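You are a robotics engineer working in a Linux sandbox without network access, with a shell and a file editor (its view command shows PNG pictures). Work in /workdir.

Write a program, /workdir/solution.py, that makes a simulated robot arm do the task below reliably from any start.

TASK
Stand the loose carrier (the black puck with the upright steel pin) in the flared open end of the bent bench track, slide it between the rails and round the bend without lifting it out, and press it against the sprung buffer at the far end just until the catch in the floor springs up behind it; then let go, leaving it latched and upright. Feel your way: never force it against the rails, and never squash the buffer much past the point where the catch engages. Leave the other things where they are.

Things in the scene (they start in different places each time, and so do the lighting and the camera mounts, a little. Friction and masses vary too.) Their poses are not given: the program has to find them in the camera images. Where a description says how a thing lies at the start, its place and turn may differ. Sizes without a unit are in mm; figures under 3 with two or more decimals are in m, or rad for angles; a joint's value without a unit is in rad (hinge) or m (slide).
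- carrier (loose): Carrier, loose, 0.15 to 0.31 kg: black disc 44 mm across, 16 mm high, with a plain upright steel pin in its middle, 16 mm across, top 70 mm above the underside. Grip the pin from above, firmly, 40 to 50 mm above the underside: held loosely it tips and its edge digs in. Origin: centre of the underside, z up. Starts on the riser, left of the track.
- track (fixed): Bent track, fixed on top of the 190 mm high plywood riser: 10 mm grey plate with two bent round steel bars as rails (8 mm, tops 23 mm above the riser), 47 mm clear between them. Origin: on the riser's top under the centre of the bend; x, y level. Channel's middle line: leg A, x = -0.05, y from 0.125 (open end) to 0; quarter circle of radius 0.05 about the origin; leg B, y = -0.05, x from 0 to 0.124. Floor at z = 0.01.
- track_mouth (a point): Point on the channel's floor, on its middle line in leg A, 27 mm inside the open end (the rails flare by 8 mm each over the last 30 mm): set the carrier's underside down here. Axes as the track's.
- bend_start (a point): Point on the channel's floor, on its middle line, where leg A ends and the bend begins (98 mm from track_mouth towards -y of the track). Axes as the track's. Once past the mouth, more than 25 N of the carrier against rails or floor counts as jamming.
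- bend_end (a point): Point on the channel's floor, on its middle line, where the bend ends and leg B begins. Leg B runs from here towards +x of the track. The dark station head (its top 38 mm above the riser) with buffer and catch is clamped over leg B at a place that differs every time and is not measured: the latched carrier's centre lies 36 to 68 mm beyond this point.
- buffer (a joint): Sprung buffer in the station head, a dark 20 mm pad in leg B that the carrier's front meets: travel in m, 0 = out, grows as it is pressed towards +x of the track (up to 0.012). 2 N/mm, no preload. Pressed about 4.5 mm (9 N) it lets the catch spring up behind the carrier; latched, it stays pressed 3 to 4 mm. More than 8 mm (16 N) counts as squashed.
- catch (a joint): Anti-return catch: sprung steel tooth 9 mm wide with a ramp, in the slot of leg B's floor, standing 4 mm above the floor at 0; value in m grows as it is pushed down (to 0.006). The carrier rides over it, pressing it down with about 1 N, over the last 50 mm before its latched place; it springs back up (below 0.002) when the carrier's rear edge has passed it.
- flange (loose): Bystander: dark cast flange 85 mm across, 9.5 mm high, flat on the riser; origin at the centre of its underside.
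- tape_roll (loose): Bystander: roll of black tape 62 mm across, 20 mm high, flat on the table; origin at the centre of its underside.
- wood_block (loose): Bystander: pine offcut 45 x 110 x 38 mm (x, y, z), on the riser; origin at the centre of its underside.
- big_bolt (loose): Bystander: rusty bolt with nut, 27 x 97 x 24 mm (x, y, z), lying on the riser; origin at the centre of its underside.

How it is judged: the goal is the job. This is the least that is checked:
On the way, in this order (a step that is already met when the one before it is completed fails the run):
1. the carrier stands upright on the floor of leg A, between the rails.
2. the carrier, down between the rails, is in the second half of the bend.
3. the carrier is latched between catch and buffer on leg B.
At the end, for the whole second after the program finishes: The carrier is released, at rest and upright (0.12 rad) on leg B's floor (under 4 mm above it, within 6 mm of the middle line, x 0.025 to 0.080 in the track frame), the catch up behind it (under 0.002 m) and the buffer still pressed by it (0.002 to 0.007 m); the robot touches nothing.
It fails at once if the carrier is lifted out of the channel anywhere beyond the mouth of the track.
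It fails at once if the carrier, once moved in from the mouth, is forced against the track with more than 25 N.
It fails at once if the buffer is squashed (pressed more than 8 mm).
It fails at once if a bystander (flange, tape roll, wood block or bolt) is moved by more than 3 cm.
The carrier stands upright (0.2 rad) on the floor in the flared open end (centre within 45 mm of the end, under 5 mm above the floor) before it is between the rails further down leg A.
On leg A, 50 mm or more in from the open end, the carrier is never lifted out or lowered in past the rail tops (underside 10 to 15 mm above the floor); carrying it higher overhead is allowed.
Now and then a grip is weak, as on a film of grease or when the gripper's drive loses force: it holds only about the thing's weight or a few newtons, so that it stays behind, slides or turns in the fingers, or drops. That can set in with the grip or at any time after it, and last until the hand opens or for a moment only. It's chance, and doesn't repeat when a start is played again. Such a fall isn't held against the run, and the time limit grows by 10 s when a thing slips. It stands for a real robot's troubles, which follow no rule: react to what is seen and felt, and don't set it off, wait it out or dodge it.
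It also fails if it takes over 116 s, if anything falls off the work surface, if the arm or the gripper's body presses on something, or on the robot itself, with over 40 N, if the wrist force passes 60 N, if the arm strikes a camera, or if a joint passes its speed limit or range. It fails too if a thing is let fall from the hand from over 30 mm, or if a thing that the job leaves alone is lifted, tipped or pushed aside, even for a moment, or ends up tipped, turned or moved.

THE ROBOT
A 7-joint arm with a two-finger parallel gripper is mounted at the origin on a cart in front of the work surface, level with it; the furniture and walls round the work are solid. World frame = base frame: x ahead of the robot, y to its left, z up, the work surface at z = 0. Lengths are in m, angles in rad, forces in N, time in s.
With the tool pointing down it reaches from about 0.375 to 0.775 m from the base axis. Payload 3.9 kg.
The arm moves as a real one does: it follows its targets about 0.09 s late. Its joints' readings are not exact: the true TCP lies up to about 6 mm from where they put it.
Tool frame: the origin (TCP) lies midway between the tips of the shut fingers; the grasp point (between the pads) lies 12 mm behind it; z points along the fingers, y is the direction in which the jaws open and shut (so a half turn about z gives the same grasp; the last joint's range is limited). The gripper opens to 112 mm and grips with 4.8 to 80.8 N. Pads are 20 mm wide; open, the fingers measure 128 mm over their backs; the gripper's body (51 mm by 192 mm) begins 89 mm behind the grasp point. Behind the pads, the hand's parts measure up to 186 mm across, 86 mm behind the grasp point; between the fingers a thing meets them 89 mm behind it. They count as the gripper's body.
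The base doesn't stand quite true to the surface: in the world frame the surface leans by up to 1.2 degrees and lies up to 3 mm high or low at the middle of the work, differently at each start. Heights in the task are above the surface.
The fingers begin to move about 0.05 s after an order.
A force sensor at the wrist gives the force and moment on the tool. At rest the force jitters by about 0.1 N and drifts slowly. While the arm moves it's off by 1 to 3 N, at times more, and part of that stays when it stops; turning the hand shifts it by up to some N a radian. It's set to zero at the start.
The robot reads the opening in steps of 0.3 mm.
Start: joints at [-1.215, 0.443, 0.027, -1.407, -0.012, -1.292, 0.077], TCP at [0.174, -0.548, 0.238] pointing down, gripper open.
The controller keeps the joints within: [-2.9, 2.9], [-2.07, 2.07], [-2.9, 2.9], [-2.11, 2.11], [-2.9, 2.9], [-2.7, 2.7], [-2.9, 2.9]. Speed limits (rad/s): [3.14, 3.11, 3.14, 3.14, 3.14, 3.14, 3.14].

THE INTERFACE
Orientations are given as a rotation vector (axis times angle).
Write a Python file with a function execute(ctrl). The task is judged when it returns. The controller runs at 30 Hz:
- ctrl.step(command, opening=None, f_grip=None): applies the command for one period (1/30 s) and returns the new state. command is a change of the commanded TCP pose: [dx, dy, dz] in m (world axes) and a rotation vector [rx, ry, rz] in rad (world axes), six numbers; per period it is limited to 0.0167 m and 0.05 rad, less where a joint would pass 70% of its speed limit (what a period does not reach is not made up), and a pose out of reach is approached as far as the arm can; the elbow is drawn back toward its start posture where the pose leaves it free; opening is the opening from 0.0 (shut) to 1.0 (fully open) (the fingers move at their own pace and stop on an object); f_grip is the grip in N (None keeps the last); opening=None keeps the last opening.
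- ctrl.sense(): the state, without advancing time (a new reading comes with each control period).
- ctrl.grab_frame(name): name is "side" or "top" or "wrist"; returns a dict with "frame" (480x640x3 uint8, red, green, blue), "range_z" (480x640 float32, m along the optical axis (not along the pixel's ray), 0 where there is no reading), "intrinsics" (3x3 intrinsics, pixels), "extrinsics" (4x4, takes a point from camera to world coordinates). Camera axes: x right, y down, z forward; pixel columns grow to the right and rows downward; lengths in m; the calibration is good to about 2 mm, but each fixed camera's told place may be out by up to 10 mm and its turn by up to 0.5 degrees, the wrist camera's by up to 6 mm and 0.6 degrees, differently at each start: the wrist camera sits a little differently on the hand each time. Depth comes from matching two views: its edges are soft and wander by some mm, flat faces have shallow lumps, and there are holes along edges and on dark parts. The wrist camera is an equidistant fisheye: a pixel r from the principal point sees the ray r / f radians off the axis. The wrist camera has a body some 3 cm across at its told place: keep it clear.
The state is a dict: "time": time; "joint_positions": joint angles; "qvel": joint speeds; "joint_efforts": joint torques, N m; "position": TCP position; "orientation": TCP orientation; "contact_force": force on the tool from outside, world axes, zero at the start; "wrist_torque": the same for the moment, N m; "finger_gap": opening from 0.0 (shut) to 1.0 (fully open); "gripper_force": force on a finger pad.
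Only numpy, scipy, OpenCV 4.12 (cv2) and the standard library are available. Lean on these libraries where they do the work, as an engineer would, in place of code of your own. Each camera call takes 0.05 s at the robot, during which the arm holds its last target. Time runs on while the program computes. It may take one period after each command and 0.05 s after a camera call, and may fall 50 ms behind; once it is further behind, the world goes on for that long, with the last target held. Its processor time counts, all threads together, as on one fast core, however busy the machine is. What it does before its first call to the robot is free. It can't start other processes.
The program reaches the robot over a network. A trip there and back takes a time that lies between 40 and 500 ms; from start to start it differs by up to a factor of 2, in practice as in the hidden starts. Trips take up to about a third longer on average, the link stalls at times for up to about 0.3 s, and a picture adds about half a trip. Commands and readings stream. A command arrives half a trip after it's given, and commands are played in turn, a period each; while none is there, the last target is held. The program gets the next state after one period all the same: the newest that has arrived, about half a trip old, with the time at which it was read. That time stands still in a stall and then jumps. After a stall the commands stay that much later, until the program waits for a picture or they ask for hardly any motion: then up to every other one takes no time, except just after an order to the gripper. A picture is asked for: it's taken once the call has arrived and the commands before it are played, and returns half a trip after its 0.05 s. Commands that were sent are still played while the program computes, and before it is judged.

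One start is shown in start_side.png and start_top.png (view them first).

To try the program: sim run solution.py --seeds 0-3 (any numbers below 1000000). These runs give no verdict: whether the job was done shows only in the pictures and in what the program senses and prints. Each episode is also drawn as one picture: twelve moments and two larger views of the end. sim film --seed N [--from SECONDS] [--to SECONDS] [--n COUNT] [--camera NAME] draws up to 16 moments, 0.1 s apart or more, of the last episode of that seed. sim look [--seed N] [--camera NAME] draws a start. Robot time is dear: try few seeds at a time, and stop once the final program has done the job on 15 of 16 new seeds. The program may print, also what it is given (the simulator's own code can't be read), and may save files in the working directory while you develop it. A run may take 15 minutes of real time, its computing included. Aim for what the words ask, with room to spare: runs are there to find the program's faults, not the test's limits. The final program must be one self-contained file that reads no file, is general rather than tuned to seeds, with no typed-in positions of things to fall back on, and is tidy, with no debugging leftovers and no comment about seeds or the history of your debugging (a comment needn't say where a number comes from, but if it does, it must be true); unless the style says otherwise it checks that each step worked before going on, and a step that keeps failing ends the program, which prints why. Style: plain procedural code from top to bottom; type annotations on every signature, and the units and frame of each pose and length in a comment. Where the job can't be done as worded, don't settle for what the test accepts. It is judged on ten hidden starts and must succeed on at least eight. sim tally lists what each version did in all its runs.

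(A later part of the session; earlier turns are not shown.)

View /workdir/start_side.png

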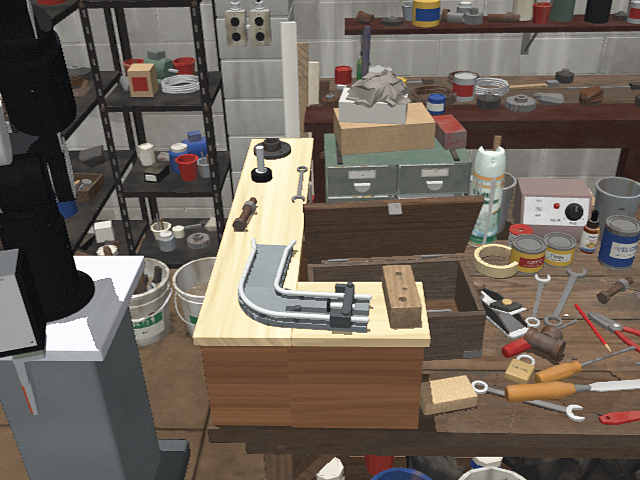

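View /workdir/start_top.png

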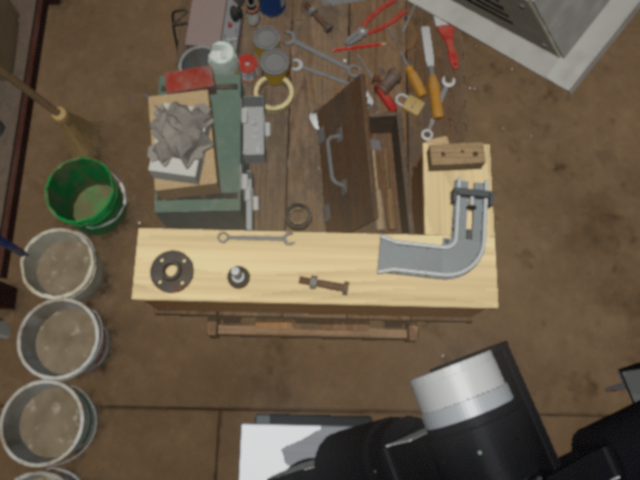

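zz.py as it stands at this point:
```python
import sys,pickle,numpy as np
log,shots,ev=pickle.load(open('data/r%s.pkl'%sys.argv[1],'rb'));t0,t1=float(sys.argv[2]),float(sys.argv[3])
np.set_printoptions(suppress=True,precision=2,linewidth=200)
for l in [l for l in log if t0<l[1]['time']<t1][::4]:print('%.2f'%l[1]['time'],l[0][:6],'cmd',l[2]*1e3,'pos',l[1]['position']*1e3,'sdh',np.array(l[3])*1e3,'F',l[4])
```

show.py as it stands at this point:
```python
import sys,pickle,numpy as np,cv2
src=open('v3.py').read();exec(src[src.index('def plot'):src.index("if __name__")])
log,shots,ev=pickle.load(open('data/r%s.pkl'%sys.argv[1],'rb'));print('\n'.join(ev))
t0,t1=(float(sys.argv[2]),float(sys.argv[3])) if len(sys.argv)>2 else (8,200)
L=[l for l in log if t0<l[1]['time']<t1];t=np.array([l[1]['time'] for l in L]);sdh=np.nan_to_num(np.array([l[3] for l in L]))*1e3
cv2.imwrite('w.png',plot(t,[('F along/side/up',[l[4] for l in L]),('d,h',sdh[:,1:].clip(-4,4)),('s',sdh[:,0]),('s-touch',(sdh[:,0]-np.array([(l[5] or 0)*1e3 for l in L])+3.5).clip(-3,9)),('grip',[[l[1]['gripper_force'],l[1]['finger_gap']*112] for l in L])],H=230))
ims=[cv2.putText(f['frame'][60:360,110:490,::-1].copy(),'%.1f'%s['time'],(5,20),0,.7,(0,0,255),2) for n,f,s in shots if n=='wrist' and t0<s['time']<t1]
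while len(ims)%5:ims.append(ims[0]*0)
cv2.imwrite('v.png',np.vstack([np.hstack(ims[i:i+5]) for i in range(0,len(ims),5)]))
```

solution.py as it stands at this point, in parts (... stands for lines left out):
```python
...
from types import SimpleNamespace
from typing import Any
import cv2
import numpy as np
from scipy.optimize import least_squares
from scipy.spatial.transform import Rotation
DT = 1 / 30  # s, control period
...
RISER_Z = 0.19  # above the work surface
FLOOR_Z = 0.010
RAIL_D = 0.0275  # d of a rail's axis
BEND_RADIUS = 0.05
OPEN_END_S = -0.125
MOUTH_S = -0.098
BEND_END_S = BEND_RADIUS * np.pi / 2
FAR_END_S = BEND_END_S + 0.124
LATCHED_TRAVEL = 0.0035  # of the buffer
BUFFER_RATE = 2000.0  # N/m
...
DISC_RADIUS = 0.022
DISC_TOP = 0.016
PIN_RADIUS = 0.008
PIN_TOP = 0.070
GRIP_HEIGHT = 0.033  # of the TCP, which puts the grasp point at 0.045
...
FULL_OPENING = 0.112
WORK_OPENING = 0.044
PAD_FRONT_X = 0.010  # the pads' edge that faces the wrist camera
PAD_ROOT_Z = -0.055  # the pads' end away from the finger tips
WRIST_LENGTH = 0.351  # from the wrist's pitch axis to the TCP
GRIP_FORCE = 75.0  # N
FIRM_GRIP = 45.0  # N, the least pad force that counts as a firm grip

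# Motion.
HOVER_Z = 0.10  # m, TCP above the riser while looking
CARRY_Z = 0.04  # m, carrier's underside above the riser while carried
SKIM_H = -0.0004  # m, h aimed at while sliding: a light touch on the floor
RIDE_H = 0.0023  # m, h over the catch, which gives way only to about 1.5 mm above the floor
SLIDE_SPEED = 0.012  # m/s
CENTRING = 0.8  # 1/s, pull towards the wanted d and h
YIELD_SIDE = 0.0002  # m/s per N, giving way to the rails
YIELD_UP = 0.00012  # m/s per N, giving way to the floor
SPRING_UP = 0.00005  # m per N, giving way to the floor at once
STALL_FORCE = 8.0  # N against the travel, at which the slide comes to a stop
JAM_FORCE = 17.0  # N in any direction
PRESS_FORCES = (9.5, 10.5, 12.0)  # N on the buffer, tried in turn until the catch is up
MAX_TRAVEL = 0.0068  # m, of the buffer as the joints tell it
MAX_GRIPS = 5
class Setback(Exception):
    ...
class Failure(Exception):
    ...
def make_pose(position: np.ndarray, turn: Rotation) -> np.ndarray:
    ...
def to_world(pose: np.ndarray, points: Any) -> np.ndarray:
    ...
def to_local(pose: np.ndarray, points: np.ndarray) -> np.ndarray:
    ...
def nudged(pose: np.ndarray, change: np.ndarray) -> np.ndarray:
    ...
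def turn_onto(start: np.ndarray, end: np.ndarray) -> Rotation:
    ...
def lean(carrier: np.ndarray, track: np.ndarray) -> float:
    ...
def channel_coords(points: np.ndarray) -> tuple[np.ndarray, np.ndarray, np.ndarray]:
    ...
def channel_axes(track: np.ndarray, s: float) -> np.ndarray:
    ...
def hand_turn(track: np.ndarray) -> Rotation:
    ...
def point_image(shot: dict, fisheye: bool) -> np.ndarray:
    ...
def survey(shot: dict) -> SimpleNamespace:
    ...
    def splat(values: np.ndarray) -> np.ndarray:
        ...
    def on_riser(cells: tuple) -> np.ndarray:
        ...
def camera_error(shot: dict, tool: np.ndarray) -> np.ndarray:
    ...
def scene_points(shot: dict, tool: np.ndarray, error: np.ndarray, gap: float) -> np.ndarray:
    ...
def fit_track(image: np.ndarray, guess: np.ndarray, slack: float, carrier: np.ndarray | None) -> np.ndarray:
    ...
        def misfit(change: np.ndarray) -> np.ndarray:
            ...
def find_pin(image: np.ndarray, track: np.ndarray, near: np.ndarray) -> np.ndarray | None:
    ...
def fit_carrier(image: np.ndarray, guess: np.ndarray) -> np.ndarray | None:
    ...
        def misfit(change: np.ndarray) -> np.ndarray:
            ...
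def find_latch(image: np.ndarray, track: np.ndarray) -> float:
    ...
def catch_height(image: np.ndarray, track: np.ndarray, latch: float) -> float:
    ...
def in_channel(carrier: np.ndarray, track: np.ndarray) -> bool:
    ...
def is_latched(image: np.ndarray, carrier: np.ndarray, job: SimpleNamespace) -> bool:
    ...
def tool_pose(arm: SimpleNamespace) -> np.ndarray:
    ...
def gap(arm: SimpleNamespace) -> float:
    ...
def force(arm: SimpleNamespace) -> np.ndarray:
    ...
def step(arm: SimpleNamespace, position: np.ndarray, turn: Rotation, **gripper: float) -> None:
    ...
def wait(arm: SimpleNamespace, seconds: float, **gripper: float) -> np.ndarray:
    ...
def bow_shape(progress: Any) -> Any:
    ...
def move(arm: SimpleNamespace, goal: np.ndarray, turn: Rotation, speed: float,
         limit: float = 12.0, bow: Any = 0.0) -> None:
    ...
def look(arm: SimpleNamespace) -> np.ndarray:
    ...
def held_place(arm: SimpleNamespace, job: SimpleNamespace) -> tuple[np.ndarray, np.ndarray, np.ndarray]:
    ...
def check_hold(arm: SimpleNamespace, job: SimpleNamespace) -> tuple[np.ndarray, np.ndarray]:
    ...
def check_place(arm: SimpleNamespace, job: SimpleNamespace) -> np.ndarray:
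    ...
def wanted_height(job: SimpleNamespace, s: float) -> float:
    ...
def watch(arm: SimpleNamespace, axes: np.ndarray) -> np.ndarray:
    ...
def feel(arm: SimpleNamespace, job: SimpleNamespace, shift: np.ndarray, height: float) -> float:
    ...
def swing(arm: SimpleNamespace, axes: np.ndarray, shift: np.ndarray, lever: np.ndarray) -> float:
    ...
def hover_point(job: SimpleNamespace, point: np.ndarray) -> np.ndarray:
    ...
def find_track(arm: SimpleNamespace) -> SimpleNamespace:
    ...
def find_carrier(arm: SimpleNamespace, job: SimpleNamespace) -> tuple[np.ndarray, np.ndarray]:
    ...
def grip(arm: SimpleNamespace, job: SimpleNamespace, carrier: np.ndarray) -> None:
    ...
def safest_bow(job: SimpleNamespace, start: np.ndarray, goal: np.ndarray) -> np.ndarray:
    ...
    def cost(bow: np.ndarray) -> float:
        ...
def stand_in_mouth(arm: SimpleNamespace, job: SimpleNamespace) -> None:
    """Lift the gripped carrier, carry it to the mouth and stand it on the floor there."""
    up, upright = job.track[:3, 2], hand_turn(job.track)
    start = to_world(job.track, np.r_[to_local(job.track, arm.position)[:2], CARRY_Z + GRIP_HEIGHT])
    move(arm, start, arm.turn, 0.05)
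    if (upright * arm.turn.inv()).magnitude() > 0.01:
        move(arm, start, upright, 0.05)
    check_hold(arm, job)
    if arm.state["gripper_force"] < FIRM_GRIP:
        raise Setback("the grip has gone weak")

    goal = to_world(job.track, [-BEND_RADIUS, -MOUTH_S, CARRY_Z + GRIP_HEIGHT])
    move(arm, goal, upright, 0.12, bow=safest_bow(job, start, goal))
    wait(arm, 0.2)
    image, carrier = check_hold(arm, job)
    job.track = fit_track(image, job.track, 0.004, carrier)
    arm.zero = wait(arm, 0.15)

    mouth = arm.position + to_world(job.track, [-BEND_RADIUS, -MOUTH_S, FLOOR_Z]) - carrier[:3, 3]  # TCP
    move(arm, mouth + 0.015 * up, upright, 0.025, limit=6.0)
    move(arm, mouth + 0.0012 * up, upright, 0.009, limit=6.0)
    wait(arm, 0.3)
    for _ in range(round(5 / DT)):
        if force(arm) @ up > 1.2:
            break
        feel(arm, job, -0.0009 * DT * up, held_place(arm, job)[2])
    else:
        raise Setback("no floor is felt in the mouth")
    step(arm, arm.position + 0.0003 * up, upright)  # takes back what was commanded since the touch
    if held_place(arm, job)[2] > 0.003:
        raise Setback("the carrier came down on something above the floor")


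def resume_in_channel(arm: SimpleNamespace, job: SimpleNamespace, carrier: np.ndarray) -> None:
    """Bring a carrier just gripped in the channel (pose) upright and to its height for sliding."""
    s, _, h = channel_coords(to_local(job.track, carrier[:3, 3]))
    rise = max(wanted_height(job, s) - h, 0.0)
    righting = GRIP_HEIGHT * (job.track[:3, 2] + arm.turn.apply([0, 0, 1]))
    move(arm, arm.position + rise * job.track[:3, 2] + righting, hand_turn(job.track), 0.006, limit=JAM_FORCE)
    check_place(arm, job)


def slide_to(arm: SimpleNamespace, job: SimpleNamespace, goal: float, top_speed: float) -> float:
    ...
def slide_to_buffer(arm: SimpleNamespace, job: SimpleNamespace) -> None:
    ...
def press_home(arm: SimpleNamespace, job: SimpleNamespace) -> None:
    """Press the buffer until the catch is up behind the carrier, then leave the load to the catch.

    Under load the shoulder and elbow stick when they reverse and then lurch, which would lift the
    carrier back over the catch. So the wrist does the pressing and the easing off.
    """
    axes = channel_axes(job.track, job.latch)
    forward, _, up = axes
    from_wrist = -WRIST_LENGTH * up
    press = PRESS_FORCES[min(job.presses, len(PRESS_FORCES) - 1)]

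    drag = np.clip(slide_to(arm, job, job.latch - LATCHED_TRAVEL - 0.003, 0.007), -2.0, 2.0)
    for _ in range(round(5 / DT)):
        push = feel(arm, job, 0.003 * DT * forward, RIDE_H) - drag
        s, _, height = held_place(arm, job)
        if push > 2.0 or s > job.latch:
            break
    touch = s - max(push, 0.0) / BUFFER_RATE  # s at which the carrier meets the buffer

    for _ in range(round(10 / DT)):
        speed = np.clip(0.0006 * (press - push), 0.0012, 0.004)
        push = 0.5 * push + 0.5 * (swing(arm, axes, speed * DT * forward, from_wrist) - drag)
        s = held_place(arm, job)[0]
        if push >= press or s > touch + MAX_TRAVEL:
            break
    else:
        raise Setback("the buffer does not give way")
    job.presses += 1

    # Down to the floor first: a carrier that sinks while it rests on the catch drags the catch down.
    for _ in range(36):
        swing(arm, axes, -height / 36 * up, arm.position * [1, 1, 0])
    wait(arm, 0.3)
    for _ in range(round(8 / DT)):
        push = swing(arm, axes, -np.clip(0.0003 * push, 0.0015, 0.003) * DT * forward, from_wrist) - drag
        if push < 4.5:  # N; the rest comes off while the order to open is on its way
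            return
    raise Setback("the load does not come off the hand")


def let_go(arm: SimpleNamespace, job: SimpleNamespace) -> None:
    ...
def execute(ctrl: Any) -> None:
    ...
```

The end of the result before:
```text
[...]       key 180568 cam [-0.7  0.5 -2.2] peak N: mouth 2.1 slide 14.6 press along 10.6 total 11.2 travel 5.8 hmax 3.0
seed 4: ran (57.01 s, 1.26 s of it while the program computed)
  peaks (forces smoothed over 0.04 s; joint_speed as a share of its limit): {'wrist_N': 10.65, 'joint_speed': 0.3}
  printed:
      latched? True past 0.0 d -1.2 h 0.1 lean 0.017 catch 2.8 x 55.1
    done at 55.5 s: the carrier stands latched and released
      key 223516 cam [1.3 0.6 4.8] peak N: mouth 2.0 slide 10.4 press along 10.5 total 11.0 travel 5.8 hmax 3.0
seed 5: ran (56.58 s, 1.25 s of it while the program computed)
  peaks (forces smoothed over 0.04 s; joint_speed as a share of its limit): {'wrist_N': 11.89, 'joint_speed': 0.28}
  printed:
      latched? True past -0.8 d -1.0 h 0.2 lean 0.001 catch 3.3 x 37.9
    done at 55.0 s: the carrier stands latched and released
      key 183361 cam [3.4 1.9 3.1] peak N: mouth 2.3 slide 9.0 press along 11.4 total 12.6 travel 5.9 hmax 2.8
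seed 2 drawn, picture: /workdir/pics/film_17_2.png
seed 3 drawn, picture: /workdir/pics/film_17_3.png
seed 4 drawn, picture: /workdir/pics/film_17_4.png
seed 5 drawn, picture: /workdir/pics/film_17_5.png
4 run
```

```bash
cd /workdir; python3 zz.py 180568 15.6 18.6; echo; python3 zz.py 209804 50.5 56.5; python3 show.py 209804 >/dev/null
```

View /workdir/pics/film_13_0.png

```text
15.65 stand_ cmd [ 446.   -146.06  231.57] pos [ 445.94 -146.46  232.43] sdh [-97.73   0.29   1.  ] F [ 0.01 -0.12  0.14]
15.76 stand_ cmd [ 446.03 -146.06  231.45] pos [ 445.94 -146.42  232.35] sdh [-97.77   0.29   0.93] F [ 0.13 -0.01  0.13]
15.91 stand_ cmd [ 446.06 -146.06  231.34] pos [ 446.01 -146.37  232.27] sdh [-97.82   0.22   0.84] F [ 0.04 -0.08  0.04]
16.01 stand_ cmd [ 446.09 -146.06  231.22] pos [ 446.05 -146.34  232.2 ] sdh [-97.86   0.18   0.78] F [ 0.06 -0.08  0.17]
16.16 stand_ cmd [ 446.11 -146.06  231.1 ] pos [ 446.07 -146.43  232.12] sdh [-97.76   0.16   0.69] F [ 0.02  0.05 -0.01]
16.30 stand_ cmd [ 446.13 -146.06  230.99] pos [ 446.07 -146.53  232.03] sdh [-97.64   0.17   0.6 ] F [ 0.14 -0.07  0.32]
16.44 stand_ cmd [ 446.15 -146.06  230.87] pos [ 446.1  -146.49  231.92] sdh [-97.69   0.14   0.49] F [-0.01  0.02  0.19]
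16.58 stand_ cmd [ 446.16 -146.06  230.75] pos [ 446.14 -146.46  231.81] sdh [-97.72   0.1    0.39] F [0.08 0.15 0.15]
16.68 stand_ cmd [ 446.18 -146.06  230.64] pos [ 446.16 -146.42  231.73] sdh [-97.76   0.08   0.3 ] F [ 0.18 -0.    0.13]
16.83 stand_ cmd [ 446.19 -146.06  230.51] pos [ 446.2  -146.39  231.62] sdh [-97.79   0.04   0.19] F [0.04 0.02 0.11]
16.98 slide_ cmd [ 446.18 -146.06  230.77] pos [ 446.22 -146.39  231.59] sdh [-97.8    0.02   0.16] F [0.08 0.18 1.63]
17.09 slide_ cmd [ 446.17 -146.5   230.87] pos [ 446.24 -146.38  231.56] sdh [-97.81  -0.     0.13] F [-0.12  0.44  3.35]
17.25 slide_ cmd [ 446.17 -147.66  230.98] pos [ 446.27 -146.41  231.54] sdh [-97.77  -0.03   0.1 ] F [-0.76  0.66  5.42]
17.33 slide_ cmd [ 446.17 -149.26  231.04] pos [ 446.29 -146.41  231.54] sdh [-97.77  -0.05   0.1 ] F [-0.97  0.7   5.62]
17.51 slide_ cmd [ 446.19 -150.85  231.1 ] pos [ 446.21 -146.88  231.54] sdh [-97.3    0.03   0.11] F [-1.39 -0.67  5.86]
17.65 let_go cmd [ 446.21 -152.01  231.57] pos [ 445.97 -147.99  231.46] sdh [nan nan nan] F [ 1.58  3.84 17.57]
17.77 let_go cmd [ 446.21 -152.01  231.57] pos [ 445.73 -149.16  231.44] sdh [nan nan nan] F [ 0.86  4.45 18.82]
17.91 let_go cmd [ 446.21 -152.01  231.57] pos [ 445.8  -150.85  231.44] sdh [nan nan nan] F [-0.68  4.15 17.4 ]
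18.05 let_go cmd [ 446.21 -152.01  231.57] pos [ 445.48 -152.09  230.64] sdh [nan nan nan] F [ 0.43 -0.33  2.06]
18.17 let_go cmd [ 446.21 -152.01  231.57] pos [ 445.35 -152.31  230.33] sdh [nan nan nan] F [ 0.03 -0.12  1.65]
18.32 let_go cmd [ 446.21 -152.01  231.57] pos [ 445.95 -152.58  230.98] sdh [nan nan nan] F [0.25 0.1  1.96]
18.43 let_go cmd [ 446.21 -152.01  231.57] pos [ 445.98 -152.68  231.37] sdh [nan nan nan] F [ 0.08 -0.02  1.84]
18.55 let_go cmd [ 446.21 -152.01  231.75] pos [ 445.97 -152.8   231.55] sdh [nan nan nan] F [ 0.11  0.02 -0.21]

50.52 press_ cmd [ 570.48 -301.93  240.45] pos [ 566.88 -301.99  240.8 ] sdh [141.81   0.02   2.26] F [-9.33  0.11  0.41]
50.67 press_ cmd [ 570.64 -301.95  240.45] pos [ 567.   -302.    240.82] sdh [141.94   0.02   2.27] F [-9.61 -0.12  0.53]
50.73 press_ cmd [ 570.8  -301.97  240.45] pos [ 567.04 -302.02  240.81] sdh [141.99   0.03   2.27] F [-9.69  0.11  0.62]
50.93 press_ cmd [ 570.92 -301.98  240.39] pos [ 567.17 -302.04  240.81] sdh [142.13   0.04   2.26] F [-9.94  0.11  0.44]
51.07 press_ cmd [ 570.92 -301.98  240.13] pos [ 567.22 -302.04  240.8 ] sdh [142.18   0.04   2.25] F [-10.05   0.02   0.54]
51.19 press_ cmd [ 570.92 -301.97  239.86] pos [ 567.29 -302.06  240.81] sdh [142.27   0.06   2.26] F [-10.14  -0.17   0.48]
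51.31 press_ cmd [ 570.93 -301.97  239.6 ] pos [ 567.31 -302.06  240.8 ] sdh [142.28   0.06   2.25] F [-10.18  -0.1    0.46]
51.45 press_ cmd [ 570.93 -301.97  239.34] pos [ 567.31 -302.06  240.8 ] sdh [142.28   0.05   2.25] F [-10.21  -0.2    0.49]
51.60 press_ cmd [ 570.94 -301.97  239.08] pos [ 567.33 -302.09  240.73] sdh [142.3    0.08   2.18] F [-10.01  -0.27   2.75]
51.74 press_ cmd [ 570.94 -301.97  238.81] pos [ 567.3  -302.09  240.26] sdh [142.24   0.08   1.71] F [-10.12   0.02   2.98]
51.84 press_ cmd [ 570.95 -301.97  238.55] pos [ 567.3  -302.07  240.07] sdh [142.23   0.06   1.52] F [-10.26   0.17   2.67]
52.01 press_ cmd [ 570.95 -301.96  238.29] pos [ 567.3  -302.06  239.73] sdh [142.2    0.04   1.18] F [-9.83  0.24  2.89]
52.13 press_ cmd [ 570.95 -301.96  238.09] pos [ 567.27 -302.06  239.46] sdh [142.16   0.04   0.91] F [-10.03   0.16   2.84]
52.27 press_ cmd [ 570.95 -301.96  238.09] pos [ 567.27 -302.06  239.2 ] sdh [142.14   0.04   0.65] F [-10.06   0.23   2.65]
52.40 press_ cmd [ 570.95 -301.96  238.09] pos [ 567.36 -301.89  238.9 ] sdh [142.2   -0.14   0.35] F [-10.09   1.29   2.67]
52.52 press_ cmd [ 570.56 -301.92  238.09] pos [ 567.38 -301.86  238.84] sdh [142.22  -0.18   0.29] F [-10.17   1.41   2.85]
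52.67 press_ cmd [ 570.17 -301.89  238.08] pos [ 567.38 -301.86  238.82] sdh [142.22  -0.18   0.27] F [-10.05   1.41   2.69]
52.81 press_ cmd [ 569.77 -301.85  238.08] pos [ 567.38 -301.86  238.82] sdh [142.22  -0.18   0.27] F [-10.18   1.29   2.78]
52.90 press_ cmd [ 569.38 -301.81  238.07] pos [ 567.39 -301.84  238.82] sdh [142.22  -0.2    0.26] F [-10.18   1.35   2.76]
53.07 press_ cmd [ 568.98 -301.77  238.06] pos [ 567.4  -301.85  238.84] sdh [142.23  -0.19   0.29] F [-10.09   1.23   2.81]
53.19 press_ cmd [ 568.58 -301.73  238.06] pos [ 567.38 -301.86  238.83] sdh [142.22  -0.18   0.28] F [-10.19   1.35   2.75]
53.32 press_ cmd [ 568.19 -301.69  238.05] pos [ 567.38 -301.86  238.83] sdh [142.22  -0.19   0.28] F [-10.1    1.32   2.82]
53.46 press_ cmd [ 567.8  -301.65  238.05] pos [ 567.38 -301.86  238.83] sdh [142.22  -0.18   0.27] F [-10.06   1.3    2.92]
53.60 press_ cmd [ 567.4  -301.61  238.04] pos [ 567.39 -301.86  238.83] sdh [142.22  -0.18   0.28] F [-10.12   1.27   2.8 ]
53.73 press_ cmd [ 567.01 -301.57  238.03] pos [ 567.39 -301.86  238.83] sdh [142.22  -0.18   0.27] F [-10.08   1.26   2.85]
53.87 press_ cmd [ 566.61 -301.53  238.03] pos [ 567.14 -301.9   238.83] sdh [141.95  -0.12   0.29] F [-9.76  0.93  2.59]
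54.01 press_ cmd [ 566.24 -301.5   238.02] pos [ 566.9  -301.86  238.86] sdh [141.69  -0.13   0.31] F [-9.16  0.79  2.71]
54.13 press_ cmd [ 565.88 -301.46  238.02] pos [ 566.69 -301.84  238.87] sdh [141.45  -0.13   0.32] F [-8.68  0.94  2.66]
54.27 press_ cmd [ 565.55 -301.43  238.01] pos [ 566.47 -301.81  238.87] sdh [141.21  -0.14   0.33] F [-8.11  0.93  2.47]
54.41 press_ cmd [ 565.23 -301.4   238.01] pos [ 566.23 -301.8   238.87] sdh [140.95  -0.12   0.33] F [-7.83  0.77  2.33]
54.54 press_ cmd [ 564.93 -301.37  238.  ] pos [ 566.04 -301.77  238.88] sdh [140.74  -0.13   0.35] F [-7.38  0.8   2.23]
54.65 press_ cmd [ 564.65 -301.34  238.  ] pos [ 565.9  -301.75  238.89] sdh [140.58  -0.14   0.36] F [-7.21  0.9   2.17]
54.80 press_ cmd [ 564.37 -301.31  237.99] pos [ 565.66 -301.73  238.89] sdh [140.32  -0.14   0.37] F [-6.67  0.85  1.9 ]
54.92 press_ cmd [ 564.12 -301.29  237.99] pos [ 565.58 -301.72  238.9 ] sdh [140.23  -0.14   0.37] F [-6.05  0.73  1.61]
55.07 press_ cmd [ 563.89 -301.26  237.99] pos [ 565.54 -301.71  238.91] sdh [140.18  -0.14   0.38] F [-5.48  0.85  1.39]
55.20 press_ cmd [ 563.68 -301.24  237.98] pos [ 565.5  -301.71  238.9 ] sdh [140.14  -0.13   0.38] F [-4.77  0.79  1.04]
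55.32 let_go cmd [ 563.58 -301.23  237.98] pos [ 565.41 -301.68  238.9 ] sdh [nan nan nan] F [-3.54 -0.97  0.43]
55.47 let_go cmd [ 563.58 -301.23  237.98] pos [ 565.33 -301.64  238.89] sdh [nan nan nan] F [-1.89 -1.32  0.85]
55.59 let_go cmd [ 563.58 -301.23  237.98] pos [ 565.28 -301.53  238.9 ] sdh [nan nan nan] F [-0.43  0.09  2.36]
55.74 let_go cmd [ 563.58 -301.23  237.98] pos [ 564.96 -301.38  238.9 ] sdh [nan nan nan] F [ 0.14 -0.01  2.73]
55.87 let_go cmd [ 563.58 -301.23  237.98] pos [ 564.75 -301.28  238.91] sdh [nan nan nan] F [0.07 0.11 2.67]
56.00 let_go cmd [ 563.58 -301.23  237.98] pos [ 564.61 -301.24  238.91] sdh [nan nan nan] F [ 0.16 -0.12  2.68]
56.14 let_go cmd [ 563.58 -301.23  237.98] pos [ 564.54 -301.2   238.92] sdh [nan nan nan] F [-0.08 -0.04 -0.05]
56.27 let_go cmd [ 563.56 -301.26  240.8 ] pos [ 564.5  -301.19  238.92] sdh [nan nan nan] F [ 0.03 -0.12 -0.16]
56.37 let_go cmd [ 563.49 -301.33  248.71] pos [ 564.48 -301.19  238.91] sdh [nan nan nan] F [ 0.13 -0.19  0.07]
```

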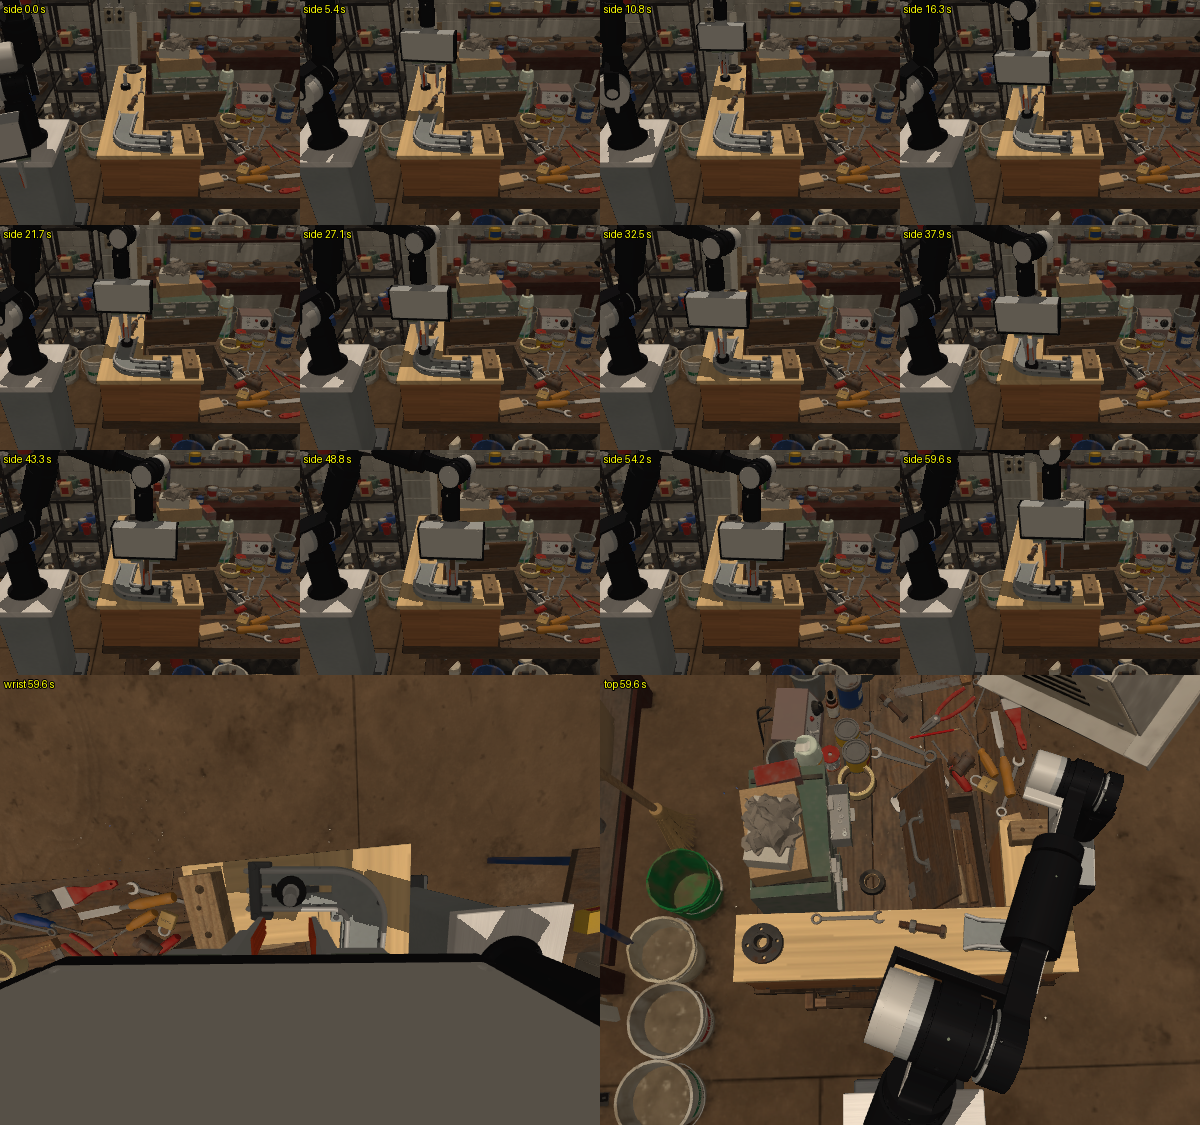

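```bash
cd /workdir; python3 - <<'E'
s=open('solution.py').read()
def rep(a,b,n=1):
    global s
    assert s.count(a)==n,(a,s.count(a))
    s=s.replace(a,b)
rep("SKIM_H = -0.0004","SKIM_H = -0.0003")
rep('''    goal = to_world(job.track, [-BEND_RADIUS, -MOUTH_S, CARRY_Z + GRIP_HEIGHT])
''','''    landing = np.array([-BEND_RADIUS, -MOUTH_S + 0.005, FLOOR_Z])  # m, track frame: just short of the mouth point
    goal = to_world(job.track, np.r_[landing[:2], CARRY_Z + GRIP_HEIGHT])
''')
a=s.index("    mouth = arm.position + to_world");b=s.index("def resume_in_channel")
s=s[:a]+'''    landed = arm.position + to_world(job.track, landing) - carrier[:3, 3]  # m, world: the TCP
    move(arm, landed + 0.015 * up, upright, 0.025, limit=6.0)
    move(arm, landed + 0.0009 * up, upright, 0.009, limit=6.0)
    wait(arm, 0.3)

    # Touch down while creeping forward, so that no joint has to reverse with the carrier on the floor.
    glide = np.array([0.003, 0, -0.0006]) @ channel_axes(job.track, MOUTH_S)  # m/s, world
    for _ in range(round(5 / DT)):
        feel(arm, job, glide * DT, held_place(arm, job)[2])
        if force(arm) @ up > 1.2 and held_place(arm, job)[2] < 0.0015:
            return
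    raise Setback("no floor is felt in the mouth")


'''+s[b:]
rep('''    for _ in range(36):
        swing(arm, axes, -height / 36 * up, arm.position * [1, 1, 0])
''','''    drop = height + 0.0009  # m; the loaded arm falls short of what it is told
    for _ in range(40):
        swing(arm, axes, -drop / 40 * up, arm.position * [1, 1, 0])  # about the shoulder
''')
open('solution.py','w').write(s)
E
cat solution.py harness.py > dev.py; sim run dev.py --seeds 0;  sim run dev.py --seeds 3; sim run dev.py --seeds 6-7; python3 show.py 180568 >/dev/null
```

View /workdir/w.png

```text
seed 0: ran (60.64 s, 1.26 s of it while the program computed)
  peaks (forces smoothed over 0.04 s; joint_speed as a share of its limit): {'wrist_N': 11.13, 'joint_speed': 0.3}
  printed:
      latched? True past 0.7 d -0.9 h -0.3 lean 0.009 catch 3.2 x 61.3
    done at 59.1 s: the carrier stands latched and released
      key 209804 cam [-3.9  2.2 -2. ] peak N: mouth 1.9 slide 7.1 press along 10.7 total 12.1 travel 5.9 hmax 3.0
seed 0 drawn, picture: /workdir/pics/film_18_0.png
1 run
seed 3: ran (55.88 s, 1.22 s of it while the program computed)
  peaks (forces smoothed over 0.04 s; joint_speed as a share of its limit): {'wrist_N': 11.7, 'joint_speed': 0.27}
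  printed:
      latched? True past 0.4 d -1.1 h -0.1 lean 0.004 catch 3.4 x 38.6
    done at 54.3 s: the carrier stands latched and released
      key 180568 cam [-0.7  0.5 -2.2] peak N: mouth 2.0 slide 9.4 press along 11.0 total 12.6 travel 6.0 hmax 3.0
seed 3 drawn, picture: /workdir/pics/film_19_3.png
1 run
seed 6: ran (58.43 s, 1.23 s of it while the program computed)
  peaks (forces smoothed over 0.04 s; joint_speed as a share of its limit): {'wrist_N': 12.27, 'joint_speed': 0.29}
  printed:
      latched? True past -0.2 d -0.3 h 0.1 lean 0.004 catch 3.4 x 67.4
    done at 56.9 s: the carrier stands latched and released
      key 209206 cam [-1.   2.1 -3.6] peak N: mouth 2.1 slide 5.5 press along 10.4 total 13.0 travel 5.1 hmax 2.9
seed 7: ran (55.95 s, 1.27 s of it while the program computed)
  peaks (forces smoothed over 0.04 s; joint_speed as a share of its limit): {'wrist_N': 12.01, 'joint_speed': 0.27}
  printed:
      latched? True past -0.5 d -0.0 h 0.1 lean 0.003 catch 3.5 x 51.8
    done at 54.4 s: the carrier stands latched and released
      key 191417 cam [-1.4 -1.2 -0.2] peak N: mouth 2.3 slide 11.5 press along 11.0 total 13.3 travel 5.8 hmax 2.9
seed 6 drawn, picture: /workdir/pics/film_21_6.png
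seed 7 drawn, picture: /workdir/pics/film_21_7.png
2 run
```

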